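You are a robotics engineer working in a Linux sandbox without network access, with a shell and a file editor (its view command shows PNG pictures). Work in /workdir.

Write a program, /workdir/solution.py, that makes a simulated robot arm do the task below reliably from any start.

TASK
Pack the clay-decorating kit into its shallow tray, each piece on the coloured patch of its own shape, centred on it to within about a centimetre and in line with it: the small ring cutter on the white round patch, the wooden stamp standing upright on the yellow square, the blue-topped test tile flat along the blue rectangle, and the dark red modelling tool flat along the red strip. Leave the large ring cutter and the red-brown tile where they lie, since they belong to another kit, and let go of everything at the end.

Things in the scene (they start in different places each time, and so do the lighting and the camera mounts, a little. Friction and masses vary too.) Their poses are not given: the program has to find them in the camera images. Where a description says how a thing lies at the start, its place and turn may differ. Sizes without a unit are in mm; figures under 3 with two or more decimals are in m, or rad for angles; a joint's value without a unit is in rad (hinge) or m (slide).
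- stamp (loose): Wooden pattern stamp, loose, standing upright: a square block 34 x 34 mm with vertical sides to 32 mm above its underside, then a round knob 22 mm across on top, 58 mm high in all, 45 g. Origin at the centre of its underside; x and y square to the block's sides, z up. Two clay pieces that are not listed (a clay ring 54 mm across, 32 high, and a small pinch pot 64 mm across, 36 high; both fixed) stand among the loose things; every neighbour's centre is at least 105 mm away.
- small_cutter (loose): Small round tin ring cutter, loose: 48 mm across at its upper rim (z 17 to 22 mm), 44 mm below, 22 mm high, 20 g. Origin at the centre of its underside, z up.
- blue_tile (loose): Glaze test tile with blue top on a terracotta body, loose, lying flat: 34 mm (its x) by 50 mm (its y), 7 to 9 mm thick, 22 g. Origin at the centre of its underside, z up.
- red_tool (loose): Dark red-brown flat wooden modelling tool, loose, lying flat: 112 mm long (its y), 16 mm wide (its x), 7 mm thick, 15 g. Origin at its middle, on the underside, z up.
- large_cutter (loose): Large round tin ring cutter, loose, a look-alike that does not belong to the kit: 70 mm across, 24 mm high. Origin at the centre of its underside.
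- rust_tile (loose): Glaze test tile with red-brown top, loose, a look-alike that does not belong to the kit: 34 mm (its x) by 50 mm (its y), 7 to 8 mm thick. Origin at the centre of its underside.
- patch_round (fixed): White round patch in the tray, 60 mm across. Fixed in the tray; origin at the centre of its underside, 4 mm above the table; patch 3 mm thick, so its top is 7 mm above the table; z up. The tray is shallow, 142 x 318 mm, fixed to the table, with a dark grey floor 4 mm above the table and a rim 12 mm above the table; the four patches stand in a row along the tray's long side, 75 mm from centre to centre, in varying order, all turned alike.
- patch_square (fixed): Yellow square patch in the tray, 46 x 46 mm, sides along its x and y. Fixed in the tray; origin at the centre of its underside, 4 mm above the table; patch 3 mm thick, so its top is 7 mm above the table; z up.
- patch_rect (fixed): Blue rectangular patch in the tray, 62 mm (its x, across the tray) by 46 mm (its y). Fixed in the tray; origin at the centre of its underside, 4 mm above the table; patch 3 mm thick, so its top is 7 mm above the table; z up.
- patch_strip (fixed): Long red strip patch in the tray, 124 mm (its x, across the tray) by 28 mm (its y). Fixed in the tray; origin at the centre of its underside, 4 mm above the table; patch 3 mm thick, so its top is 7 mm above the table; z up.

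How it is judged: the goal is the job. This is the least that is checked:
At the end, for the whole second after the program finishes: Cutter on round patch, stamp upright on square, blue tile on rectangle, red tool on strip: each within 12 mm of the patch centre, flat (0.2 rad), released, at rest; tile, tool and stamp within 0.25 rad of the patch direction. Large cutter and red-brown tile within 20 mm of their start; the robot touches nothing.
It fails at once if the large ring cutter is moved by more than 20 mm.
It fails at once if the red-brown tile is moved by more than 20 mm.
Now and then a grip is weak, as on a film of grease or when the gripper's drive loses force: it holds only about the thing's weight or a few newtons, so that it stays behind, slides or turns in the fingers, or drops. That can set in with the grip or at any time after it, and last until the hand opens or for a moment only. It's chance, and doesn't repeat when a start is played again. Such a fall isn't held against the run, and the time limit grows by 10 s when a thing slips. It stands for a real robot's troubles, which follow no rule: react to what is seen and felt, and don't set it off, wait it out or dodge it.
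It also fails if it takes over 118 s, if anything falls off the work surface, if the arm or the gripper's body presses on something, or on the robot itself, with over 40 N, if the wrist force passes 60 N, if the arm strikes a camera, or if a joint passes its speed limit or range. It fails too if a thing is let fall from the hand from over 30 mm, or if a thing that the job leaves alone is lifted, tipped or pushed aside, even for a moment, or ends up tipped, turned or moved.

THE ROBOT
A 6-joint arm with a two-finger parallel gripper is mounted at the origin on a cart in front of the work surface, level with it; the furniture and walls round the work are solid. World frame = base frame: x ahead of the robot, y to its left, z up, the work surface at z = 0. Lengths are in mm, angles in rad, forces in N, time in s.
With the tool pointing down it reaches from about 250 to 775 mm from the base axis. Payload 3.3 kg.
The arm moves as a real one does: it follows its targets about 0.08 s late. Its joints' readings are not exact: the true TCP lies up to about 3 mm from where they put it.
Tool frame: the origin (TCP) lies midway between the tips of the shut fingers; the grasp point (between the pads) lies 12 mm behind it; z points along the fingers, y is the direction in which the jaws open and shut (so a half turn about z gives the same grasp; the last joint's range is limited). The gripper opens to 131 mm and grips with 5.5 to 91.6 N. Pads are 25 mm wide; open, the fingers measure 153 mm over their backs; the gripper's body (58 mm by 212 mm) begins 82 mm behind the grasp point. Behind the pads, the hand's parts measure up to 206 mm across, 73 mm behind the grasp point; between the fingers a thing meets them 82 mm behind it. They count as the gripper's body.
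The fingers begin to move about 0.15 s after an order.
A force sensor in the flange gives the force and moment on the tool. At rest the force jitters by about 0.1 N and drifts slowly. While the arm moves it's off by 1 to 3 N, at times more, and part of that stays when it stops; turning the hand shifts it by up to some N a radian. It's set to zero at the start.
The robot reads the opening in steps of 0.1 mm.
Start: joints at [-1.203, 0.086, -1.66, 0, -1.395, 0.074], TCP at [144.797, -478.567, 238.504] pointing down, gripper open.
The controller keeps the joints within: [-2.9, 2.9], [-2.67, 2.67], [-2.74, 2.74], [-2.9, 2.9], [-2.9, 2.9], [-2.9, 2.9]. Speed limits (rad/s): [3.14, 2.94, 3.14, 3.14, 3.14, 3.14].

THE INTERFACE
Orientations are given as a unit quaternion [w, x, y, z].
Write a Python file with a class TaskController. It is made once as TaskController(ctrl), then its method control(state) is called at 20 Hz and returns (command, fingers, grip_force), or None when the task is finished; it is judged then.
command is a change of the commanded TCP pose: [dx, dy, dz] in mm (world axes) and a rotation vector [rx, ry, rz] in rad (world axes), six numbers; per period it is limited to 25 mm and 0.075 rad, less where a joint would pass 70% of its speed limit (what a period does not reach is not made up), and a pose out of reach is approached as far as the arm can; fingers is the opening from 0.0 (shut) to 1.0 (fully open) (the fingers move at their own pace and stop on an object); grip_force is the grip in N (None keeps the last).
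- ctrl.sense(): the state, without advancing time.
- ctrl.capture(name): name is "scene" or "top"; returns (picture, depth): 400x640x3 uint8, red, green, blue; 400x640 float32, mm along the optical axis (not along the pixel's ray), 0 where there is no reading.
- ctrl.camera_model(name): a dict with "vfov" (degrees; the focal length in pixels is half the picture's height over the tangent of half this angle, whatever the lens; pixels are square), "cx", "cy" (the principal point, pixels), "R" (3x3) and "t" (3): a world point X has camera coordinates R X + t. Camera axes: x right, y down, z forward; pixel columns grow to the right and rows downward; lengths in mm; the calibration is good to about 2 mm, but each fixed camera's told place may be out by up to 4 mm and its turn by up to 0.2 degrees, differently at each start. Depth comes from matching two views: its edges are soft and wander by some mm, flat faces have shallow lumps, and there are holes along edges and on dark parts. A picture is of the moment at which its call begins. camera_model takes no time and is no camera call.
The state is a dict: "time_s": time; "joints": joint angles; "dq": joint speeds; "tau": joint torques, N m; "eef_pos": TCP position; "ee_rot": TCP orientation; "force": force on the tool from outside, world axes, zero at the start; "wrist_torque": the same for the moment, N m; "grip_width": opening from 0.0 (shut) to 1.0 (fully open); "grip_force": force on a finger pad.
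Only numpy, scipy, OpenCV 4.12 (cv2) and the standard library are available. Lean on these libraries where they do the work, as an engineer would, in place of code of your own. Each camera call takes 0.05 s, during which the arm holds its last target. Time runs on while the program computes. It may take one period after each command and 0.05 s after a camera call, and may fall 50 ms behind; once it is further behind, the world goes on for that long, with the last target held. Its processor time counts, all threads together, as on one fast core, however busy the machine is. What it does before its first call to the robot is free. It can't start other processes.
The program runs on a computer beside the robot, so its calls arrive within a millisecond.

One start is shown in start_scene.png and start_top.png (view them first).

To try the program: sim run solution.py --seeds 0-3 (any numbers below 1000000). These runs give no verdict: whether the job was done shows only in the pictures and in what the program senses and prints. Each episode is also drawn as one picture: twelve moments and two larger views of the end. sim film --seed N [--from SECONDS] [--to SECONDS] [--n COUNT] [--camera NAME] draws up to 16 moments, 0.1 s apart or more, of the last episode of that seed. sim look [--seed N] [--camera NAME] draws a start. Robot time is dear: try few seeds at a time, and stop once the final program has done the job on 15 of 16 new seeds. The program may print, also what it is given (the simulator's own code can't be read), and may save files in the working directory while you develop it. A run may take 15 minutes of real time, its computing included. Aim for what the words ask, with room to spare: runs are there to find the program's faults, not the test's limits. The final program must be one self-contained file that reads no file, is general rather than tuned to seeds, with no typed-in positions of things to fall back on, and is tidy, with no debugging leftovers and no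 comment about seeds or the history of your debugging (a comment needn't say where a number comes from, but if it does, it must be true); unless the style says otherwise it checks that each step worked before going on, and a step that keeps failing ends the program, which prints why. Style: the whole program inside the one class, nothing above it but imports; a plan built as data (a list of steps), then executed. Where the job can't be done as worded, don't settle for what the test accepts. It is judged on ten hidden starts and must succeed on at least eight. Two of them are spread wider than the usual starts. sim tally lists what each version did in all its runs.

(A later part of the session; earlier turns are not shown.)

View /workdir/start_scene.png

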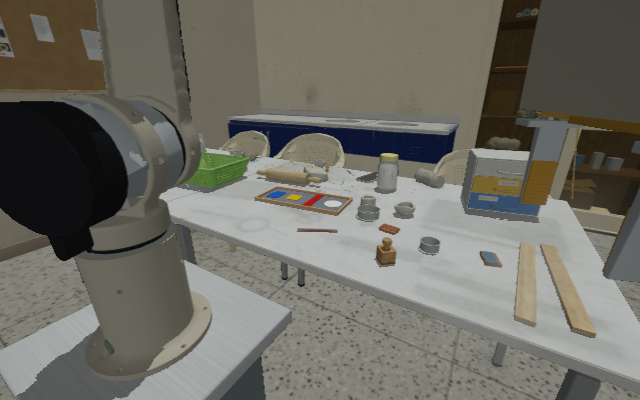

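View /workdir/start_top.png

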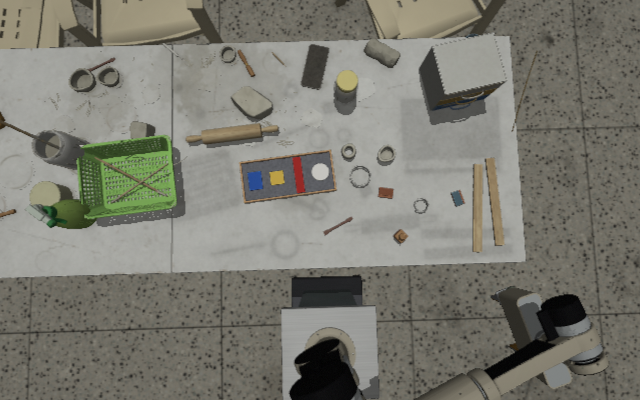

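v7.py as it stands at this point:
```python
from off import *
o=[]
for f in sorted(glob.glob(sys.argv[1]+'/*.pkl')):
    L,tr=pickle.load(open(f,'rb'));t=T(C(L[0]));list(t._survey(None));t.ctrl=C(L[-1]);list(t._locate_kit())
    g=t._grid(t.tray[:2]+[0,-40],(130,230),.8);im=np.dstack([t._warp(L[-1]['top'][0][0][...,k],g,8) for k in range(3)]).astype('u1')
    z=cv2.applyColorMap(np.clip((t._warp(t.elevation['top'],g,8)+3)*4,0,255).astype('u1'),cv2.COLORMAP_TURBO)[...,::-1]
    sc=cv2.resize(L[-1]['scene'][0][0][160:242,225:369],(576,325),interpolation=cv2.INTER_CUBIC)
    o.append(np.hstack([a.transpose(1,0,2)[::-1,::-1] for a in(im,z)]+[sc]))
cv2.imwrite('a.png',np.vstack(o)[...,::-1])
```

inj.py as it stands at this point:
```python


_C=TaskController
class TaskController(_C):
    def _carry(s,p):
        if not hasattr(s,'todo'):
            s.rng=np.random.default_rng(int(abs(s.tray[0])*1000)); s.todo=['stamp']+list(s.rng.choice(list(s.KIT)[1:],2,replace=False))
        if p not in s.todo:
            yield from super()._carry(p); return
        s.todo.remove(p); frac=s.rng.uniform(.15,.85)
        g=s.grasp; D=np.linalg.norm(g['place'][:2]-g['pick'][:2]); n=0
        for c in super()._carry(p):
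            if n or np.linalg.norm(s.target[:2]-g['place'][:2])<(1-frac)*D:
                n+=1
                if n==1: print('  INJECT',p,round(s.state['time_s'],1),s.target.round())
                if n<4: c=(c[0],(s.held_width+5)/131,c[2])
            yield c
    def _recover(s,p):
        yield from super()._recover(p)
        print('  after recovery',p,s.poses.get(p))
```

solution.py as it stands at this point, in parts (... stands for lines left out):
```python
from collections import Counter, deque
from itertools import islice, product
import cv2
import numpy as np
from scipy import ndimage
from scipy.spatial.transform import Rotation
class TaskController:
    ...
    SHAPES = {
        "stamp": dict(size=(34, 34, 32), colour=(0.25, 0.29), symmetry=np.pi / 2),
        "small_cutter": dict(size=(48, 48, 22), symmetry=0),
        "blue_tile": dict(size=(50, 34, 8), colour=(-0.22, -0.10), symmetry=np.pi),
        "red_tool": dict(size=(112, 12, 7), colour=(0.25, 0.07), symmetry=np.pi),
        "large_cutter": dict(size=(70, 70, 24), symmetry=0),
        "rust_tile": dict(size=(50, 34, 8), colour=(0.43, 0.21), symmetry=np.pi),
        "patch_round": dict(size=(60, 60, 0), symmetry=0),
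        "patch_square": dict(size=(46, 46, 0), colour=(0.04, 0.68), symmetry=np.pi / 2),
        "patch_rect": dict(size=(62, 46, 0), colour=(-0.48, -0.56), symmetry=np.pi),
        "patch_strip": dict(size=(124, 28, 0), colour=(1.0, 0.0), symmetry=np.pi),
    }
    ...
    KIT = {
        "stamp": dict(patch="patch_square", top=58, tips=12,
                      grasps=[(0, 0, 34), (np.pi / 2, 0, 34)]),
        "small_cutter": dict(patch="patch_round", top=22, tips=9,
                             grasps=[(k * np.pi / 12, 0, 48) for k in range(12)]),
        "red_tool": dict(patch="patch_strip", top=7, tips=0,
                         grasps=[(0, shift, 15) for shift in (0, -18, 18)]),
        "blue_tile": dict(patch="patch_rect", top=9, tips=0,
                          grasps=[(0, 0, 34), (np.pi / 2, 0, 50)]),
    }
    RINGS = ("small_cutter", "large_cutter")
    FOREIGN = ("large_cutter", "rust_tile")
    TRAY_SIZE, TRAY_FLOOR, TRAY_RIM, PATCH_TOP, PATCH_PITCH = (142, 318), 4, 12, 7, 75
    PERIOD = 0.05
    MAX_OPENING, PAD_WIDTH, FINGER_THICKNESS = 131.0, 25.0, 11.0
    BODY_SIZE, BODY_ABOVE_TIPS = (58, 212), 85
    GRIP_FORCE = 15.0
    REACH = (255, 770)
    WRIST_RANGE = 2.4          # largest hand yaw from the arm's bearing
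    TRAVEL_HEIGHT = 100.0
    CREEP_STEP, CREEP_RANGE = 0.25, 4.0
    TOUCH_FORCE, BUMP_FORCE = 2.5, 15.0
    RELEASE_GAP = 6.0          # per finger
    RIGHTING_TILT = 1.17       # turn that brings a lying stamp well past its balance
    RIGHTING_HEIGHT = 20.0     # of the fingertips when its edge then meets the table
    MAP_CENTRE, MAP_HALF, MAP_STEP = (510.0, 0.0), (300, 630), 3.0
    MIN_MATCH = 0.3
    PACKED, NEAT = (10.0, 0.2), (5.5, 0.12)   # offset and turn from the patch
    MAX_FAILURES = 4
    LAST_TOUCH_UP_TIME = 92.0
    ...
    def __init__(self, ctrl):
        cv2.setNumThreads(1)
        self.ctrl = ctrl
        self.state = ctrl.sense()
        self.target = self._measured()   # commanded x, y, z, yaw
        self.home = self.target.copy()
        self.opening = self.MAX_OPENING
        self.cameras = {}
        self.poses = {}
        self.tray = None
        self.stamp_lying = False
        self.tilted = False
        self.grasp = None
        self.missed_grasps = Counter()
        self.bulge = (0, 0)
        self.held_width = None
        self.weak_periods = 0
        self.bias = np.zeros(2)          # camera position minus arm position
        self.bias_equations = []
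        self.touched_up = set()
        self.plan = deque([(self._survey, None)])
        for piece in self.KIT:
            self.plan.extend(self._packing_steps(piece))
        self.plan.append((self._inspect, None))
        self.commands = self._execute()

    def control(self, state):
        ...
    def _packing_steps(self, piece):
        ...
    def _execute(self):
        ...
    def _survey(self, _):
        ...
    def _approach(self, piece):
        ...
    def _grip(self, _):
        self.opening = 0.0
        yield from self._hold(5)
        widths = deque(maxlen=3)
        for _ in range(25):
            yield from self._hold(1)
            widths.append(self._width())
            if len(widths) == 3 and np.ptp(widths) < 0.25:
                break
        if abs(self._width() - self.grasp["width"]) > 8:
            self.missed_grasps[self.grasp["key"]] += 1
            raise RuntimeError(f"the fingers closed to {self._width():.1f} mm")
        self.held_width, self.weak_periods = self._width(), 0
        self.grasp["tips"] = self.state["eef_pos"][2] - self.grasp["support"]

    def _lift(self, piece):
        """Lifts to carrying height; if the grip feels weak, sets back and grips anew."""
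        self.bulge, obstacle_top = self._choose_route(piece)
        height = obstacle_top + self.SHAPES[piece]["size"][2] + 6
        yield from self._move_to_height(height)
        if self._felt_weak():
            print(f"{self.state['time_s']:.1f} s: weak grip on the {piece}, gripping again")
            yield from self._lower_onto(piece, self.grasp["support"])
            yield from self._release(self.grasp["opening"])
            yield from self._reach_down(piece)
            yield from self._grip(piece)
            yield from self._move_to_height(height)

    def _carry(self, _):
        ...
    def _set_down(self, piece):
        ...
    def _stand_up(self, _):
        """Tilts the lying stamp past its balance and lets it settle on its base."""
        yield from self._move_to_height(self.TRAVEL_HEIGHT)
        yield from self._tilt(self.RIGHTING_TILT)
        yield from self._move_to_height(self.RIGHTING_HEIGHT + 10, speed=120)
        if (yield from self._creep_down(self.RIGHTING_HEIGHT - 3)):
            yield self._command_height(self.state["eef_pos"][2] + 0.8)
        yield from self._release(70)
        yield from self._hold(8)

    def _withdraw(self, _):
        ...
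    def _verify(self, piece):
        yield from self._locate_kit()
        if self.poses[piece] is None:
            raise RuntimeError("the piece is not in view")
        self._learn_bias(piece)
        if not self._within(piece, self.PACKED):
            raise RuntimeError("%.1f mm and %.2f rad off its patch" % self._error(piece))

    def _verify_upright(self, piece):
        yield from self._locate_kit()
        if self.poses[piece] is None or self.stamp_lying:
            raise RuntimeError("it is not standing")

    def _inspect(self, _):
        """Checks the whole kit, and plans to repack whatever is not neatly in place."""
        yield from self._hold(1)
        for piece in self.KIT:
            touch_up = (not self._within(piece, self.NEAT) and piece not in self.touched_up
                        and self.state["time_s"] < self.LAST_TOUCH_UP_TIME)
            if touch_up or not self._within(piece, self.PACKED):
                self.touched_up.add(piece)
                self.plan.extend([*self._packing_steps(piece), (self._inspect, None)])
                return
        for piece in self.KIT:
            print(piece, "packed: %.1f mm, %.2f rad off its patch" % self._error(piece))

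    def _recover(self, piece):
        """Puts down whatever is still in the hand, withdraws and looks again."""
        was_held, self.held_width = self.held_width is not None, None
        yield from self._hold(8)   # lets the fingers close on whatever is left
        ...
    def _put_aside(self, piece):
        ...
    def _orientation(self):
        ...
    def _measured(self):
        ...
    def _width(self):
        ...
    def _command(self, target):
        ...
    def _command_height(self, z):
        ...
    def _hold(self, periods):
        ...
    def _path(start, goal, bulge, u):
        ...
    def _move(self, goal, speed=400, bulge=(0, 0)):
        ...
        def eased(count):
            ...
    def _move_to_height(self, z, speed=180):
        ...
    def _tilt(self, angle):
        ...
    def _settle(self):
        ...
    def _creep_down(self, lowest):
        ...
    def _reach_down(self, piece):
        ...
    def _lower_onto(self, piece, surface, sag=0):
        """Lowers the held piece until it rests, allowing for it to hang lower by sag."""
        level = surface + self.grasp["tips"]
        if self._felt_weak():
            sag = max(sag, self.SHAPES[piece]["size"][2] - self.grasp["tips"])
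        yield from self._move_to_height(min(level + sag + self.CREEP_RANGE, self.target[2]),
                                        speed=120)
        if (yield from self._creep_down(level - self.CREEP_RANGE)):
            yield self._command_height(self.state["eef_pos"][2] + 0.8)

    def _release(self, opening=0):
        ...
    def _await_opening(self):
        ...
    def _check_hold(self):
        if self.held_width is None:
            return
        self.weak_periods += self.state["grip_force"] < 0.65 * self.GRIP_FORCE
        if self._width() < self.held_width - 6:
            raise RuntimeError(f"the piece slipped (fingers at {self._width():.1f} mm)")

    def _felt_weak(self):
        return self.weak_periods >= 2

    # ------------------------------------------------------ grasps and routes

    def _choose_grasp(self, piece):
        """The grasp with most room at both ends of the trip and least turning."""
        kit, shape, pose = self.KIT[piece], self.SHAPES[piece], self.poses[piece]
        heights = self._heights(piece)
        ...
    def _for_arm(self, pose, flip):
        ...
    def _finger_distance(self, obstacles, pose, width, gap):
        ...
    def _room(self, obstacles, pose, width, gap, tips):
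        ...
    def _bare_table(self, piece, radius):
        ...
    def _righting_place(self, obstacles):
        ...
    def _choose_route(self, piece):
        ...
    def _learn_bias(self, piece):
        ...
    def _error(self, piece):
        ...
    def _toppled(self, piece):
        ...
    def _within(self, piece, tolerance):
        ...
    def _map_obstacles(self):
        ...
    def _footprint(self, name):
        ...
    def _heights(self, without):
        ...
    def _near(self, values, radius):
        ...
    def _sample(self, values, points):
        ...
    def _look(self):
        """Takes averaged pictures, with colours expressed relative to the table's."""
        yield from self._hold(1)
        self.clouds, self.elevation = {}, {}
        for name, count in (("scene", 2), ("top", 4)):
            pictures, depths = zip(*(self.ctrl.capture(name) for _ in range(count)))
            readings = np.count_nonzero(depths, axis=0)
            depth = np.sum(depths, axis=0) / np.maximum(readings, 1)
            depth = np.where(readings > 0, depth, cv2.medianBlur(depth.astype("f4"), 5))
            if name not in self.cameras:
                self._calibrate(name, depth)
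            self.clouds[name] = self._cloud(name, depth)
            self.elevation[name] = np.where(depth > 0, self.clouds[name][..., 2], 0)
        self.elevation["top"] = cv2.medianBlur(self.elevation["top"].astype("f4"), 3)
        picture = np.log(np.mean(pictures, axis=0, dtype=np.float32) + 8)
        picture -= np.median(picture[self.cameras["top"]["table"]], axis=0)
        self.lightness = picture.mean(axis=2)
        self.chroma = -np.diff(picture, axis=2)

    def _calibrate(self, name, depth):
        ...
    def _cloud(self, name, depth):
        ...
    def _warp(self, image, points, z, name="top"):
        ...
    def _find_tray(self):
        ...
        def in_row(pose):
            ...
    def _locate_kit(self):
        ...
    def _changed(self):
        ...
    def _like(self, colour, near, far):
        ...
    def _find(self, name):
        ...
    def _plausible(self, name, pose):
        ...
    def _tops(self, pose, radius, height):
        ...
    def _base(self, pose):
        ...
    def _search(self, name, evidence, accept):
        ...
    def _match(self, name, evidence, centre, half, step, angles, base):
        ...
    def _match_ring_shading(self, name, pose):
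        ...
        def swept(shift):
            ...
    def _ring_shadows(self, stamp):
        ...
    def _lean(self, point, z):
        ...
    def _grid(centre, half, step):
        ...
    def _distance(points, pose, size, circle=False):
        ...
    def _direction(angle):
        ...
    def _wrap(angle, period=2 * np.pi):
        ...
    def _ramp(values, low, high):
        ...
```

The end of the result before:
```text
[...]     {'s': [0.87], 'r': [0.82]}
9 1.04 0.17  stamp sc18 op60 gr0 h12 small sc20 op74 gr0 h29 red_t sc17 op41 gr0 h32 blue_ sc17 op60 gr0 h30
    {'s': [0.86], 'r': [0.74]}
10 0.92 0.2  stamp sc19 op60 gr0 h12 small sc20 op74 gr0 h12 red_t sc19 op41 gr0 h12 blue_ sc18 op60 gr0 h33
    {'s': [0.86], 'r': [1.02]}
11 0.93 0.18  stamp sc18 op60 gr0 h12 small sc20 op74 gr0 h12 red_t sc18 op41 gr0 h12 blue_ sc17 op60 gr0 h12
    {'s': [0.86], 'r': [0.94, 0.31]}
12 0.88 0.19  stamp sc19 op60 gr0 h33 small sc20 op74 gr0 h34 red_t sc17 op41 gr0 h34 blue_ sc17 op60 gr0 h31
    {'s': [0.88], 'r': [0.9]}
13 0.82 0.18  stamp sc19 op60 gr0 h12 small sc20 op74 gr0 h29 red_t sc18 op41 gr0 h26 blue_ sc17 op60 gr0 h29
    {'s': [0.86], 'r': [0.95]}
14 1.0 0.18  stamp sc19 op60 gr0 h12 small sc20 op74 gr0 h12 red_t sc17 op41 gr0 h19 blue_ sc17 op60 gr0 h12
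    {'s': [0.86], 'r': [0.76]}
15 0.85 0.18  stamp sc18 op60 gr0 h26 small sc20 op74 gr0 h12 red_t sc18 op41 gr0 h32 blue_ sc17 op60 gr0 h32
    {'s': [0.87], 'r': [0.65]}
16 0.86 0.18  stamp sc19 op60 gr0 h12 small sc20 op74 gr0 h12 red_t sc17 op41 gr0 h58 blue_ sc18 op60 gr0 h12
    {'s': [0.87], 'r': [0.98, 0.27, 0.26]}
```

```bash
cd /workdir; rm logs/*; sed -i 's/,2,replace=False/,1,replace=False/' inj.py; cat >> inj.py <<'E'
    def _stand_up(s,p):
        yield from super()._stand_up(p)
        print('  stand', s.last, s.state['joints'].round(2), s.state['time_s'])
E
cat solution.py tail.py inj.py > dev.py; sim run dev.py --seeds 20,22,23,24 | grep -v -e printed
```

```text
seed 20: ran (99.6 s, 3.7 s of it while the program computed)
  peaks (forces smoothed over 0.04 s; joint_speed as a share of its limit): {'wrist_N': 23.36, 'joint_speed': 0.43}
      grip stamp t 4.0 w 34.1 f 14.9 z 10.9 op 60 Fz 0.8
      INJECT stamp 6.4 [501.   7.  68.  -2.]
    6.8 s: carry stamp failed: the piece slipped (fingers at 24.7 mm)
      after recovery stamp [497.          -3.           5.35052068]
      grip stamp t 14.9 w 34.1 f 14.9 z 10.9 op 60 Fz 0.1
      stand touch True z 23.0 (nom 21.0) F 0.1 gf 14.9 [ 0.56  0.96 -1.5  -0.91 -1.57  2.58] 23.2583
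      grip stamp t 33.4 w 34.0 f 14.9 z 9.5 op 60 Fz -0.4
       placed touch True z 16.3 (nom 16.5) F 14.9 gf 15.0 err 4.0 0.02 bias [2.3 0. ]
      grip small_cutter t 43.9 w 44.5 f 15.0 z 6.6 op 74 Fz 0.4
       placed touch True z 13.5 (nom 13.6) F 3.8 gf 15.0 err 3.7 0.00 bias [2.5 2.3]
      grip red_tool t 60.0 w 14.1 f 16.4 z -0.1 op 41 Fz 12.8
      INJECT red_tool 62.0 [486.  39.  78.  -0.]
    62.4 s: carry red_tool failed: the piece slipped (fingers at 5.7 mm)
      after recovery red_tool [4.71e+02 8.30e+01 6.00e-02]
    72.4 s: grip red_tool failed: the fingers closed to 0.8 mm
      after recovery red_tool [4.72e+02 8.00e+01 3.00e-02]
    82.8 s: grip red_tool failed: the fingers closed to 4.8 mm
      after recovery red_tool [471.  78.   0.]
    93.2 s: grip red_tool failed: the fingers closed to 0.5 mm
      after recovery red_tool [470.  73.   0.]
    Stopped: grip red_tool keeps failing: the fingers closed to 0.5 mm
seed 22: ran (84.3 s, 2.7 s of it while the program computed)
  peaks (forces smoothed over 0.04 s; joint_speed as a share of its limit): {'wrist_N': 19.17, 'joint_speed': 0.38}
      grip stamp t 4.7 w 33.8 f 15.0 z 11.2 op 60 Fz 0.7
      INJECT stamp 6.6 [510.  62.  50.  -1.]
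    7.0 s: carry stamp failed: the piece slipped (fingers at 24.4 mm)
      after recovery stamp [565.          73.           0.58359878]
      grip stamp t 21.9 w 33.8 f 15.0 z 12.6 op 60 Fz 2.3
       placed touch True z 19.3 (nom 19.6) F 15.5 gf 15.0 err 0.9 0.04 bias [-0.6  0.1]
      grip small_cutter t 31.9 w 45.3 f 15.0 z 8.2 op 74 Fz 0.3
       placed touch True z 15.1 (nom 15.2) F 5.3 gf 15.0 err 1.3 0.00 bias [-0.6 -0.3]
      grip red_tool t 45.7 w 14.2 f 15.9 z -0.3 op 41 Fz 14.5
      INJECT red_tool 48.1 [636. -67.  46.  -0.]
    48.5 s: carry red_tool failed: the piece slipped (fingers at 5.8 mm)
      after recovery red_tool [ 6.52e+02 -1.90e+01 -3.00e-02]
      grip red_tool t 58.4 w 14.2 f 15.5 z 0.1 op 41 Fz 6.5
       placed touch True z 6.8 (nom 7.1) F 8.0 gf 18.5 err 0.4 0.01 bias [-0.5 -0.5]
      grip blue_tile t 73.3 w 33.8 f 18.0 z -0.0 op 60 Fz 13.1
       placed touch True z 6.7 (nom 7.0) F 6.8 gf 17.6 err 0.7 0.05 bias [-0.4 -0.8]
    stamp packed: 0.9 mm, 0.01 rad off its patch
    small_cutter packed: 1.3 mm, 0.00 rad off its patch
    red_tool packed: 0.4 mm, 0.01 rad off its patch
    blue_tile packed: 0.7 mm, 0.05 rad off its patch
seed 23: ran (103.22 s, 3.77 s of it while the program computed)
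  peaks (forces smoothed over 0.04 s; joint_speed as a share of its limit): {'wrist_N': 23.86, 'joint_speed': 0.48}
      grip stamp t 4.2 w 33.8 f 15.0 z 11.2 op 60 Fz 0.1
    4.5 s: lift stamp failed: the piece slipped (fingers at 20.6 mm)
      after recovery stamp [ 514.         -295.            1.13173048]
      grip stamp t 11.2 w 34.0 f 14.9 z 11.1 op 60 Fz -0.3
      INJECT stamp 13.5 [504.   6.  60.  -2.]
    13.9 s: carry stamp failed: the piece slipped (fingers at 24.5 mm)
      after recovery stamp [567.          25.           5.96411946]
      grip stamp t 23.2 w 33.8 f 15.0 z 12.6 op 60 Fz 1.9
      stand touch True z 22.6 (nom 21.0) F 3.0 gf 15.0 [ 0.49  1.02 -1.39 -0.92 -1.59  2.52] 31.675
      grip stamp t 41.7 w 33.8 f 15.0 z 11.1 op 60 Fz -0.2
       placed touch True z 18.3 (nom 18.1) F 6.8 gf 15.0 err 1.2 0.02 bias [ 0.8 -0.1]
      grip small_cutter t 54.3 w 45.7 f 15.0 z 8.3 op 74 Fz -0.1
       placed touch True z 20.5 (nom 15.3) F 15.1 gf 15.0 err 2.9 0.00 bias [0.9 0.2]
      grip red_tool t 68.3 w 14.1 f 15.7 z -0.4 op 33 Fz 10.2
       placed touch True z 6.9 (nom 6.6) F 13.4 gf 21.0 err 2.7 0.02 bias [ 0.9 -0.6]
      grip blue_tile t 82.1 w 49.8 f 16.0 z -0.1 op 76 Fz 6.2
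      INJECT blue_tile 83.5 [539.  75.  26.  -1.]
    84.0 s: carry blue_tile failed: the piece slipped (fingers at 40.4 mm)
      after recovery blue_tile [5.45e+02 8.40e+01 9.00e-02]
      grip blue_tile t 94.8 w 50.0 f 18.8 z 11.2 op 60 Fz 14.7
       placed touch True z 10.6 (nom 11.2) F 2.5 gf 14.9 err 3.1 0.05 bias [ 0.4 -0.5]
    stamp packed: 1.2 mm, 0.02 rad off its patch
    small_cutter packed: 2.9 mm, 0.00 rad off its patch
    red_tool packed: 2.7 mm, 0.02 rad off its patch
    blue_tile packed: 3.1 mm, 0.05 rad off its patch
seed 24: ran (101.47 s, 3.62 s of it while the program computed)
  peaks (forces smoothed over 0.04 s; joint_speed as a share of its limit): {'wrist_N': 21.51, 'joint_speed': 0.55}
      grip stamp t 3.8 w 34.0 f 15.0 z 11.2 op 60 Fz 0.2
      INJECT stamp 5.8 [ 654. -283.   68.   -1.]
    6.2 s: carry stamp failed: the piece slipped (fingers at 24.5 mm)
      after recovery stamp [ 670.         -291.            4.36332313]
      grip stamp t 13.8 w 34.2 f 14.9 z 10.9 op 60 Fz -0.3
      stand touch False z 17.8 (nom 21.0) F -1.1 gf 14.9 [-0.21  1.11 -1.24 -0.95 -1.61  2.46] 23.0
      grip stamp t 31.2 w 34.0 f 15.0 z 11.1 op 60 Fz 0.3
       placed touch True z 22.1 (nom 18.1) F 4.4 gf 15.0 err 4.8 0.05 bias [-0.5  3.1]
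      grip small_cutter t 48.2 w 44.9 f 15.0 z 8.1 op 74 Fz -0.1
       placed touch True z 15.3 (nom 15.1) F 4.8 gf 15.0 err 1.2 0.00 bias [-1.   3.1]
      grip red_tool t 62.6 w 14.2 f 16.4 z -0.2 op 41 Fz 17.2
       placed touch True z 6.9 (nom 6.8) F 12.8 gf 20.3 err 2.9 0.02 bias [-1.2  3.9]
      grip blue_tile t 77.5 w 34.0 f 15.4 z -0.0 op 60 Fz 4.9
      INJECT blue_tile 79.1 [629. 149.  26.  -0.]
    79.5 s: carry blue_tile failed: the piece slipped (fingers at 24.5 mm)
      after recovery blue_tile [608.         162.           2.99705973]
      grip blue_tile t 92.7 w 33.8 f 17.2 z 4.0 op 48 Fz 3.2
       placed touch True z 6.9 (nom 4.0) F 10.0 gf 20.4 err 1.8 0.01 bias [-1.4  4.4]
    stamp packed: 4.8 mm, 0.05 rad off its patch
    small_cutter packed: 1.2 mm, 0.00 rad off its patch
    red_tool packed: 2.9 mm, 0.02 rad off its patch
    blue_tile packed: 1.8 mm, 0.01 rad off its patch
seed 20 drawn, picture: /workdir/pics/film_49_20.png
seed 22 drawn, picture: /workdir/pics/film_49_22.png
seed 23 drawn, picture: /workdir/pics/film_49_23.png
seed 24 drawn, picture: /workdir/pics/film_49_24.png
4 run
```

```bash
cd /workdir; python3 v7.py logs; python3 - <<'E'
import pickle,glob,numpy as np
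np.set_printoptions(suppress=True,linewidth=170,precision=1)
for f in sorted(glob.glob('logs/*.pkl')):
    L,t=pickle.load(open(f,'rb'))
    T=t[-1,0]
    w=(54.3,60.5) if T>101 else (31.2,38.5) if T>99.5 else None
    if w:
        k=t[(t[:,0]>w[0])&(t[:,0]<w[1])];print(T);print(k[::2,[0,3,6,7,8]].T)
E
```

View /workdir/a.png

```text
101.9167
[[ 54.3  54.4  54.5  54.6  54.7  54.8  54.9  55.   55.1  55.2  55.3  55.4  55.5  55.6  55.7  55.8  55.9  56.   56.1  56.2  56.3  56.4  56.5  56.6  56.7  56.8  56.9
   57.   57.1  57.2  57.3  57.4  57.5  57.6  57.7  57.8  57.9  58.   58.1  58.2  58.3  58.4  58.5  58.6  58.7  58.8  58.9  59.   59.1  59.2  59.3  59.4  59.5  59.6
   59.7  59.8  59.9  60.   60.1  60.2  60.3  60.4]
 [  8.3  10.6  19.2  32.3  41.4  42.4  42.7  42.4  41.5  40.8  40.6  40.5  40.5  40.5  40.5  40.5  40.5  40.5  40.5  40.4  40.5  40.4  40.4  40.4  40.4  40.4  40.4
   40.4  40.4  40.4  40.4  39.2  34.3  25.9  20.6  20.5  20.5  20.5  20.3  20.1  24.7  46.7  77.7  98.1 100.8 100.8 101.8 104.4 107.8 111.3 115.2 119.5 124.2 129.4
  134.8 140.4 146.4 152.4 158.6 164.9 171.2 177.5]
 [ -0.5  -1.3  -2.3   0.9   1.3  -0.7  -0.1   0.4  -0.1   0.1  -1.    0.2  -0.7  -1.3   0.    0.8  -1.4  -0.3  -0.   -0.1   0.9  -0.2   0.4  -0.7   0.3  -0.5   0.1
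   -0.2  -0.9  -0.8  -0.3   0.9   0.8  -0.8  14.6  15.1  15.3  15.4   0.8   0.1  -3.2  -1.7   1.6   2.5  -0.    0.2   0.2   0.3   2.2   0.1   0.2  -0.4   0.2   0.3
   -0.1   0.6   1.    1.1  -1.   -0.4   1.5  -0.8]
 [ 45.7  45.7  45.7  45.7  45.7  45.9  45.3  45.3  45.3  45.3  45.3  45.3  45.3  45.3  45.3  45.3  45.3  45.3  45.3  45.3  45.3  45.3  45.3  45.3  45.3  45.3  45.3
   45.3  45.3  45.3  45.3  45.3  45.3  45.3  45.3  45.3  45.3  45.3  54.9  57.   57.3  57.3  57.3  57.3  57.3  57.3  57.3  57.3  57.3  57.3  57.3  57.3  57.3  57.3
   57.3  57.3  57.3  57.3  57.3  57.3  57.3  57.3]
 [ 15.   15.   15.   15.   15.    8.3  14.9  14.9  14.9  14.9  14.9  14.9  14.9  14.9  14.9  14.9  14.9  14.9  14.9  14.9  14.9  14.9  14.9  14.9  14.9  14.9  14.9
   14.9  14.9  14.9  14.9  14.9  14.9  14.9  15.   15.   15.   15.    0.    0.    0.    0.    0.    0.    0.    0.    0.    0.    0.    0.    0.    0.    0.    0.
    0.    0.    0.    0.    0.    0.    0.    0. ]]
100.175
[[31.2 31.3 31.4 31.5 31.6 31.7 31.8 31.9 32.  32.1 32.2 32.3 32.4 32.5 32.6 32.7 32.8 32.9 33.  33.1 33.2 33.3 33.4 33.5 33.6 33.7 33.8 33.9 34.  34.1 34.2 34.3 34.4
  34.5 34.6 34.7 34.8 34.9 35.  35.1 35.2 35.3 35.4 35.5 35.6 35.7 35.8 35.9 36.  36.1 36.2 36.3 36.4 36.5 36.6 36.7 36.8 36.9 37.  37.1 37.2 37.3 37.4 37.5 37.6 37.7
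  37.8 37.9 38.  38.1 38.2 38.3 38.4]
 [11.1 11.6 17.8 34.2 54.3 68.7 72.3 72.6 72.  70.8 70.  69.6 69.5 69.5 69.4 69.4 69.3 69.4 69.4 69.4 69.1 67.7 67.2 67.5 67.6 67.7 67.8 67.9 68.  68.1 68.2 68.3 68.3
  68.5 69.  69.4 69.5 69.6 69.5 69.5 69.5 69.5 69.5 69.5 68.7 62.5 51.2 43.2 42.1 42.1 42.1 42.1 42.1 42.1 41.7 40.9 40.3 39.8 39.2 38.4 37.8 37.3 36.8 36.3 35.8 35.3
  34.8 34.3 33.8 33.3 32.8 32.3 31.7]
 [ 0.3 -1.4 -3.1 -1.   0.1  0.7 -1.8 -0.8 -0.7 -0.9  0.1  0.2 -1.1 -0.5 -0.5 -0.2 -1.  -0.4  0.1 -0.  -1.1 -1.6 -0.8 -0.2 -0.6  0.3 -0.8 -0.2  0.1  0.2  0.  -0.4 -0.2
  -0.2  0.4 -0.4  0.1 -0.5  0.2 -0.8 -1.3  0.  -1.1 -0.4  0.7  0.9 -0.6 -1.1 -0.5 -0.4 -0.6 -0.4 -0.7 -0.5 -0.9 -0.5 -0.7 -0.6 -0.4 -0.3 -0.5  0.  -0.5 -0.3 -0.2 -0.1
  -0.4 -0.1 -0.1 -0.  -0.3 -0.2 -0.2]
 [34.  34.  34.  34.  34.  34.  34.  34.  34.  34.  34.  34.  34.  33.8 33.8 33.8 33.8 33.8 33.8 33.8 33.8 33.8 33.8 33.8 33.8 33.8 33.8 33.8 33.8 33.8 33.8 33.8 33.8
  33.8 33.8 33.8 33.8 33.8 33.8 33.8 33.8 33.8 33.8 33.8 33.8 33.8 33.8 33.8 33.8 33.8 33.8 33.8 33.8 33.8 33.8 33.8 33.8 33.8 33.8 33.8 33.8 33.8 33.8 33.8 33.8 33.8
  33.8 33.8 33.8 33.8 33.8 33.8 33.8]
 [15.  15.  15.  15.  15.  15.  15.  15.  15.  15.  15.  15.   4.5 15.  15.  15.  15.  15.  15.  15.  15.  15.  15.  15.  15.  15.  15.  15.  15.  15.  15.  15.  15.
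  15.  15.  15.  15.  15.  15.  15.  15.  15.  15.  15.  15.  15.  15.  15.  15.  15.  15.  15.  15.  15.  15.  15.  15.  15.  15.  15.  15.  15.  15.  15.  15.  15.
  15.  15.  15.  15.  15.  15.  15. ]]
```

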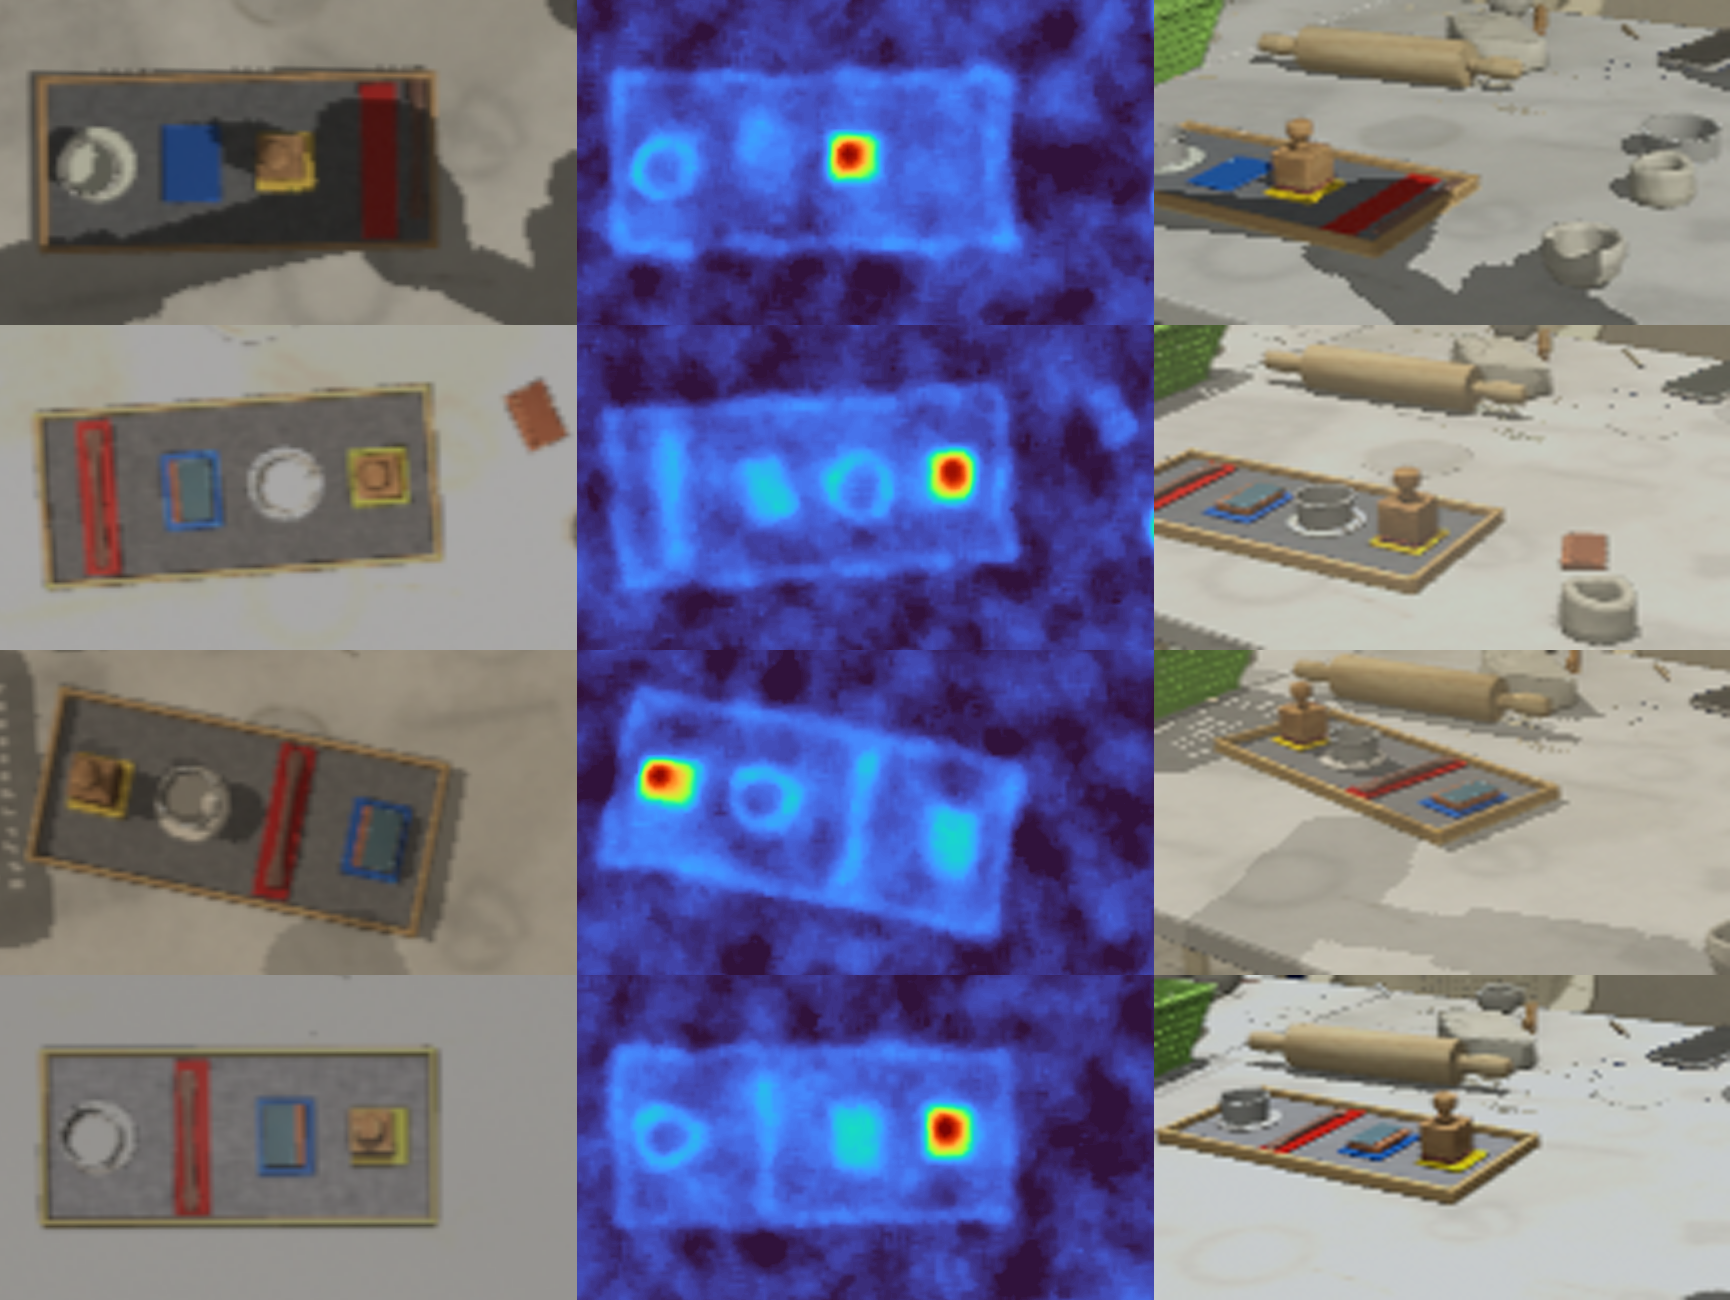

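```bash
cd /workdir; cat > ed.py <<'E'
s=open('solution.py').read()
def rep(a,b):
    global s
    assert s.count(a)==1,a
    s=s.replace(a,b)
rep('''
    def _felt_weak(self):
        return self.weak_periods >= 2
''','')
s=s.replace("self._felt_weak()","self.felt_weak")
rep("self.weak_periods = 0","self.felt_weak = False")
rep("self.held_width, self.weak_periods = self._width(), 0","self.held_width, self.felt_weak = self._width(), False")
rep("self.weak_periods += ","self.felt_weak |= ")
rep("self.RIGHTING_HEIGHT - 3","self.RIGHTING_HEIGHT - 5")
rep('''off its patch" % self._error(piece))

    def _recover''','''off its patch" % self._error(piece))
        for name in self.FOREIGN:
            pose = self._find(name)
            shift = np.inf if pose is None else np.linalg.norm((pose - self.poses[name])[:2])
            print(f"{name} seen {shift:.1f} mm from where it lay")

    def _recover''')
rep('''            self.elevation[name] = np.where(depth > 0, self.clouds[name][..., 2], 0)
''','''            self.elevation[name] = np.where(depth > 0, self.clouds[name][..., 2], unknown)
''')
rep('''        for name, count in (("scene", 2), ("top", 4)):''','''        # A pixel with no reading counts as hidden from the side, and as table from above.
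        for name, count, unknown in (("scene", 2, 100), ("top", 4, 0)):''')
rep('''        self.cameras = {}
        self.poses = {}
        self.tray = None
''','''        self.cameras = {}
        self.poses = {}
        self.tray = None
''')
open('solution.py','w').write(s)
E
python3 ed.py; awk 'length>99{print FILENAME": "FNR}' solution.py; sed -n 1,420p solution.py
```

```text
from collections import Counter, deque
from itertools import islice, product

import cv2
import numpy as np
from scipy import ndimage
from scipy.spatial.transform import Rotation


class TaskController:
    """Packs the clay-decorating kit into its tray. Units: mm, rad, N, s.

    Things are found by matching their known outlines to the top picture. A pose is
    (x, y, direction of the long side). Each step of the plan is a generator of
    commands that raises RuntimeError when its check fails.
    """

    # size: length, width, height; colour: log(red/green), log(green/blue) against the
    # table; symmetry: the turn that leaves the outline unchanged (0 for round things).
    SHAPES = {
        "stamp": dict(size=(34, 34, 32), colour=(0.25, 0.29), symmetry=np.pi / 2),
        "small_cutter": dict(size=(48, 48, 22), symmetry=0),
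        "blue_tile": dict(size=(50, 34, 8), colour=(-0.22, -0.10), symmetry=np.pi),
        "red_tool": dict(size=(112, 12, 7), colour=(0.25, 0.07), symmetry=np.pi),
        "large_cutter": dict(size=(70, 70, 24), symmetry=0),
        "rust_tile": dict(size=(50, 34, 8), colour=(0.43, 0.21), symmetry=np.pi),
        "patch_round": dict(size=(60, 60, 0), symmetry=0),
        "patch_square": dict(size=(46, 46, 0), colour=(0.04, 0.68), symmetry=np.pi / 2),
        "patch_rect": dict(size=(62, 46, 0), colour=(-0.48, -0.56), symmetry=np.pi),
        "patch_strip": dict(size=(124, 28, 0), colour=(1.0, 0.0), symmetry=np.pi),
    }
    # In packing order. tips: height of the fingertips over the piece's underside;
    # grasps: (turn of the hand from the long side, shift along it, width held).
    KIT = {
        "stamp": dict(patch="patch_square", top=58, tips=12,
                      grasps=[(0, 0, 34), (np.pi / 2, 0, 34)]),
        "small_cutter": dict(patch="patch_round", top=22, tips=9,
                             grasps=[(k * np.pi / 12, 0, 48) for k in range(12)]),
        "red_tool": dict(patch="patch_strip", top=7, tips=0,
                         grasps=[(0, shift, 15) for shift in (0, -18, 18)]),
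        "blue_tile": dict(patch="patch_rect", top=9, tips=0,
                          grasps=[(0, 0, 34), (np.pi / 2, 0, 50)]),
    }
    RINGS = ("small_cutter", "large_cutter")
    FOREIGN = ("large_cutter", "rust_tile")
    TRAY_SIZE, TRAY_FLOOR, TRAY_RIM, PATCH_TOP, PATCH_PITCH = (142, 318), 4, 12, 7, 75

    PERIOD = 0.05
    MAX_OPENING, PAD_WIDTH, FINGER_THICKNESS = 131.0, 25.0, 11.0
    BODY_SIZE, BODY_ABOVE_TIPS = (58, 212), 85
    GRIP_FORCE = 15.0
    REACH = (255, 770)
    WRIST_RANGE = 2.4          # largest hand yaw from the arm's bearing
    TRAVEL_HEIGHT = 100.0
    CREEP_STEP, CREEP_RANGE = 0.25, 4.0
    TOUCH_FORCE, BUMP_FORCE = 2.5, 15.0
    RELEASE_GAP = 6.0          # per finger
    RIGHTING_TILT = 1.17       # turn that brings a lying stamp well past its balance
    RIGHTING_HEIGHT = 20.0     # of the fingertips when its edge then meets the table

    MAP_CENTRE, MAP_HALF, MAP_STEP = (510.0, 0.0), (300, 630), 3.0
    MIN_MATCH = 0.3
    PACKED, NEAT = (10.0, 0.2), (5.5, 0.12)   # offset and turn from the patch
    MAX_FAILURES = 4
    LAST_TOUCH_UP_TIME = 92.0

    # ------------------------------------------------------------------ plan

    def __init__(self, ctrl):
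        cv2.setNumThreads(1)
        self.ctrl = ctrl
        self.state = ctrl.sense()
        self.target = self._measured()   # commanded x, y, z, yaw
        self.home = self.target.copy()
        self.opening = self.MAX_OPENING
        self.cameras = {}
        self.poses = {}
        self.tray = None
        self.stamp_lying = False
        self.tilted = False
        self.grasp = None
        self.missed_grasps = Counter()
        self.bulge = (0, 0)
        self.held_width = None
        self.felt_weak = False
        self.bias = np.zeros(2)          # camera position minus arm position
        self.bias_equations = []
        self.touched_up = set()
        self.plan = deque([(self._survey, None)])
        for piece in self.KIT:
            self.plan.extend(self._packing_steps(piece))
        self.plan.append((self._inspect, None))
        self.commands = self._execute()

    def control(self, state):
        self.state = state
        return next(self.commands, None)

    def _packing_steps(self, piece):
        fetch = [self._approach, self._grip, self._lift, self._carry]
        steps = [*fetch, self._set_down, self._withdraw, self._verify]
        if self._toppled(piece):
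            steps = [*fetch, self._stand_up, self._withdraw, self._verify_upright, *steps]
        return [(step, piece) for step in steps]

    def _execute(self):
        """Runs the plan; after a failed step, backs off and starts that piece again."""
        failures = Counter()
        while self.plan:
            step, piece = self.plan.popleft()
            try:
                yield from step(piece)
            except RuntimeError as error:
                label = f"{step.__name__[1:]} {piece or 'kit'}"
                print(f"{self.state['time_s']:.1f} s: {label} failed: {error}")
                failures[piece] += 1
                try:
                    yield from self._recover(piece)
                except RuntimeError as fatal:
                    print(f"Stopped: could not back off: {fatal}")
                    return
                if failures[piece] >= self.MAX_FAILURES:
                    print(f"Stopped: {label} keeps failing: {error}")
                    return
                while piece and self.plan[0][1] == piece:
                    self.plan.popleft()
                again = self._packing_steps(piece) if piece else [(step, None)]
                self.plan.extendleft(reversed(again))

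    # ----------------------------------------------------------------- steps

    def _survey(self, _):
        """Finds the tray and all loose things, and maps the obstacles."""
        self.tray, self.poses = None, {}
        yield from self._look()
        self._find_tray()
        for name in ("stamp", *self.FOREIGN, "small_cutter", "red_tool", "blue_tile"):
            self.poses[name] = self._find(name)
            if self.poses[name] is None:
                raise RuntimeError(f"cannot find the {name}")
            if name == "stamp":
                self.ring_shadows = self._ring_shadows(self.poses[name])
        self._map_obstacles()

    def _approach(self, piece):
        """Brings the open fingers down on either side of the piece."""
        if self.poses[piece] is None:
            raise RuntimeError("the piece is not in view")
        self.grasp = self._choose_grasp(piece)
        x, y, yaw = self.grasp["pick"]
        self.opening = self.grasp["opening"]
        yield from self._move([x, y, self.TRAVEL_HEIGHT, yaw])
        yield from self._settle()
        yield from self._await_opening()
        yield from self._reach_down(piece)

    def _grip(self, _):
        self.opening = 0.0
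        yield from self._hold(5)
        widths = deque(maxlen=3)
        for _ in range(25):
            yield from self._hold(1)
            widths.append(self._width())
            if len(widths) == 3 and np.ptp(widths) < 0.25:
                break
        if abs(self._width() - self.grasp["width"]) > 8:
            self.missed_grasps[self.grasp["key"]] += 1
            raise RuntimeError(f"the fingers closed to {self._width():.1f} mm")
        self.held_width, self.felt_weak = self._width(), False
        self.grasp["tips"] = self.state["eef_pos"][2] - self.grasp["support"]

    def _lift(self, piece):
        """Lifts to carrying height; if the grip feels weak, sets back and grips anew."""
        self.bulge, obstacle_top = self._choose_route(piece)
        height = obstacle_top + self.SHAPES[piece]["size"][2] + 6
        yield from self._move_to_height(height)
        if self.felt_weak:
            print(f"{self.state['time_s']:.1f} s: weak grip on the {piece}, gripping again")
            yield from self._lower_onto(piece, self.grasp["support"])
            yield from self._release(self.grasp["opening"])
            yield from self._reach_down(piece)
            yield from self._grip(piece)
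            yield from self._move_to_height(height)

    def _carry(self, _):
        x, y, yaw = self.grasp["place"]
        yield from self._move([x, y, self.target[2], yaw], speed=250, bulge=self.bulge)
        yield from self._settle()

    def _set_down(self, piece):
        yield from self._lower_onto(piece, self.PATCH_TOP)
        yield from self._release()

    def _stand_up(self, _):
        """Tilts the lying stamp past its balance and lets it settle on its base."""
        yield from self._move_to_height(self.TRAVEL_HEIGHT)
        yield from self._tilt(self.RIGHTING_TILT)
        yield from self._move_to_height(self.RIGHTING_HEIGHT + 10, speed=120)
        if (yield from self._creep_down(self.RIGHTING_HEIGHT - 5)):
            yield self._command_height(self.state["eef_pos"][2] + 0.8)
        yield from self._release(70)
        yield from self._hold(8)

    def _withdraw(self, _):
        """Rises clear of everything and returns to where the cameras' view is free."""
        if self.target[2] < self.TRAVEL_HEIGHT:
            yield from self._move_to_height(self.TRAVEL_HEIGHT, speed=300)
        if self.tilted:
            yield from self._tilt(0.0)
        yield from self._move(self.home, speed=450)
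        yield from self._settle()

    def _verify(self, piece):
        yield from self._locate_kit()
        if self.poses[piece] is None:
            raise RuntimeError("the piece is not in view")
        self._learn_bias(piece)
        if not self._within(piece, self.PACKED):
            raise RuntimeError("%.1f mm and %.2f rad off its patch" % self._error(piece))

    def _verify_upright(self, piece):
        yield from self._locate_kit()
        if self.poses[piece] is None or self.stamp_lying:
            raise RuntimeError("it is not standing")

    def _inspect(self, _):
        """Checks the whole kit, and plans to repack whatever is not neatly in place."""
        yield from self._hold(1)
        for piece in self.KIT:
            touch_up = (not self._within(piece, self.NEAT) and piece not in self.touched_up
                        and self.state["time_s"] < self.LAST_TOUCH_UP_TIME)
            if touch_up or not self._within(piece, self.PACKED):
                self.touched_up.add(piece)
                self.plan.extend([*self._packing_steps(piece), (self._inspect, None)])
                return
        for piece in self.KIT:
            print(piece, "packed: %.1f mm, %.2f rad off its patch" % self._error(piece))
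        for name in self.FOREIGN:
            pose = self._find(name)
            shift = np.inf if pose is None else np.linalg.norm((pose - self.poses[name])[:2])
            print(f"{name} seen {shift:.1f} mm from where it lay")

    def _recover(self, piece):
        """Puts down whatever is still in the hand, withdraws and looks again."""
        was_held, self.held_width = self.held_width is not None, None
        yield from self._hold(8)   # lets the fingers close on whatever is left
        if was_held and self._width() > 5 and not self.tilted:
            yield from self._put_aside(piece)
        if self.opening == 0:
            yield from self._release()
        yield from self._withdraw(piece)
        if piece:
            yield from self._locate_kit()

    def _put_aside(self, piece):
        """Lowers a piece that has shifted in the fingers onto the nearest bare table."""
        free = self._bare_table(piece, self.SHAPES[piece]["size"][0] / 2 + 20) - self.bias
        spot = free[np.linalg.norm(free - self.target[:2], axis=1).argmin()]
        kit = self.KIT[piece]
        sag = kit["top"] - kit["tips"]
        if np.linalg.norm(spot - self.target[:2]) > 10:
            yield from self._move_to_height(self.target[2] + sag)
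            yield from self._move(np.r_[spot, self.target[2:]], speed=200)
        yield from self._lower_onto(piece, 0, sag)

    # ---------------------------------------------------------------- motion

    def _orientation(self):
        return Rotation.from_quat(np.roll(self.state["ee_rot"], -1))

    def _measured(self):
        axis = self._orientation().apply([1, 0, 0])
        position = self.state["eef_pos"]
        bearing = np.arctan2(position[1], position[0])
        return np.r_[position, bearing + self._wrap(np.arctan2(axis[1], axis[0]) - bearing)]

    def _width(self):
        return self.state["grip_width"] * self.MAX_OPENING

    def _command(self, target):
        change = target - self.target
        self.target = np.array(target, float)
        return (np.r_[change[:3], 0, 0, change[3]], self.opening / self.MAX_OPENING,
                self.GRIP_FORCE)

    def _command_height(self, z):
        return self._command(np.r_[self.target[:2], z, self.target[3]])

    def _hold(self, periods):
        for _ in range(periods):
            yield self._command(self.target)

    @staticmethod
    def _path(start, goal, bulge, u):
        """Poses at shares u of an arc round the base, bulged radially in each half."""
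        ends = [np.r_[np.hypot(p[0], p[1]), np.arctan2(p[1], p[0]), p[2:]]
                for p in (start, goal)]
        path = ends[0] + np.outer(u, ends[1] - ends[0])
        radius = path[:, 0] + 3 * u * (1 - u) * ((1 - u) * bulge[0] + u * bulge[1])
        return np.c_[radius * np.cos(path[:, 1]), radius * np.sin(path[:, 1]), path[:, 2:]]

    def _move(self, goal, speed=400, bulge=(0, 0)):
        """Moves smoothly within the speed limits, minding bumps and the held piece."""
        def eased(count):
            u = np.linspace(0, 1, count + 1)
            return self._path(self.target, goal, bulge, u * u * (3 - 2 * u))

        draft = eased(40)
        steps = np.diff(draft, axis=0)
        swing = np.diff(np.arctan2(draft[:, 1], draft[:, 0]))
        duration = 40 * max(np.linalg.norm(steps[:, :3], axis=1).max() / speed,
                            np.abs(steps[:, 3]).max() / 1.35, np.abs(swing).max() / 1.4,
                            np.abs(steps[:, 3] - swing).max() / 1.8)
        rest_force = self.state["force"].copy()
        for pose in eased(int(np.ceil(max(duration, 0.4) / self.PERIOD)))[1:]:
            yield self._command(pose)
            if np.linalg.norm(self.state["force"]) > max(np.linalg.norm(rest_force), 3) \
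                    + self.BUMP_FORCE:
                yield self._command(self._measured() + [0, 0, 2, 0])
                raise RuntimeError("bumped into something")
            self._check_hold()

    def _move_to_height(self, z, speed=180):
        yield from self._move(np.r_[self.target[:2], z, self.target[3]], speed)

    def _tilt(self, angle):
        """Turns about the jaws' axis until the hand's front has risen by an angle."""
        yield from self._hold(4)
        self.tilted = True
        goal = Rotation.from_euler("xyz", [np.pi, -angle, self.grasp["knob_heading"]])
        if np.cos(self.target[3] - self.grasp["knob_heading"]) < 0:
            goal = goal * Rotation.from_euler("z", np.pi)
        turn = (goal * self._orientation().inv()).as_rotvec()
        u = np.linspace(0, 1, 45)
        for share in np.diff(u * u * (3 - 2 * u)):
            yield np.r_[0, 0, 0, share * turn], *self._command(self.target)[1:]
            self._check_hold()
        self.tilted = angle != 0

    def _settle(self):
        """Waits for the arm to arrive, and makes up any motion the controller dropped."""
        goal = self.target.copy()
        for _ in range(3):
            for _ in range(10):
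                yield from self._hold(1)
                self._check_hold()
                error = self._measured() - goal
                if np.linalg.norm(error[:3]) < 2 and abs(error[3]) < 0.015:
                    return
            self.target = self._measured()
            yield from self._move(goal, speed=150)
        raise RuntimeError("the arm does not reach its target")

    def _creep_down(self, lowest):
        """Descends slowly until something is felt; returns whether it was."""
        yield from self._hold(3)
        forces = deque([min(self.state["force"][2], self.TOUCH_FORCE * 2)], maxlen=6)
        while self.target[2] > lowest:
            if self.state["force"][2] - np.median(forces) > self.TOUCH_FORCE:
                return True
            forces.append(self.state["force"][2])
            yield self._command_height(self.target[2] - self.CREEP_STEP)
        return False

    def _reach_down(self, piece):
        """Lowers the open fingers to gripping height, by touch where they may land."""
        support, ground = self.grasp["support"], self.grasp["ground"]
        level = support + self.KIT[piece]["tips"]
        if level > ground + self.CREEP_RANGE:
            yield from self._move_to_height(level)
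            return
        yield from self._move_to_height(min(ground + self.CREEP_RANGE, self.target[2]))
        thin = level == support
        touched = False
        if thin and support > 0:
            # The fingers close in first, or they would land beside the patch and grip that.
            touched = yield from self._creep_down(support + 3)
            self.opening = self.grasp["width"] + 6
            yield from self._hold(6)
        if touched or (yield from self._creep_down(support - 6 if thin else level)):
            # The tips stay lightly on the surface: any higher, they ride over thin pieces.
            yield self._command_height(self.state["eef_pos"][2] + 1.0)
            yield from self._hold(2)

    def _lower_onto(self, piece, surface, sag=0):
        """Lowers the held piece until it rests, allowing for it to hang lower by sag."""
        level = surface + self.grasp["tips"]
        if self.felt_weak:
            sag = max(sag, self.SHAPES[piece]["size"][2] - self.grasp["tips"])
        yield from self._move_to_height(min(level + sag + self.CREEP_RANGE, self.target[2]),
                                        speed=120)
        if (yield from self._creep_down(level - self.CREEP_RANGE)):
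            yield self._command_height(self.state["eef_pos"][2] + 0.8)

    def _release(self, opening=0):
        self.held_width = None
        self.opening = max(opening, self._width() + 2 * self.RELEASE_GAP)
        yield from self._await_opening()

    def _await_opening(self):
        for _ in range(40):
            if abs(self._width() - self.opening) < 1.5:
                return
            yield from self._hold(1)
        raise RuntimeError("the fingers do not open")

    def _check_hold(self):
        if self.held_width is None:
            return
        self.felt_weak |= self.state["grip_force"] < 0.65 * self.GRIP_FORCE
        if self._width() < self.held_width - 6:
            raise RuntimeError(f"the piece slipped (fingers at {self._width():.1f} mm)")

    # ------------------------------------------------------ grasps and routes

    def _choose_grasp(self, piece):
        """The grasp with most room at both ends of the trip and least turning."""
        kit, shape, pose = self.KIT[piece], self.SHAPES[piece], self.poses[piece]
        heights = self._heights(piece)
        obstacles = np.c_[self.map_points[heights > 0], heights[heights > 0]]
```

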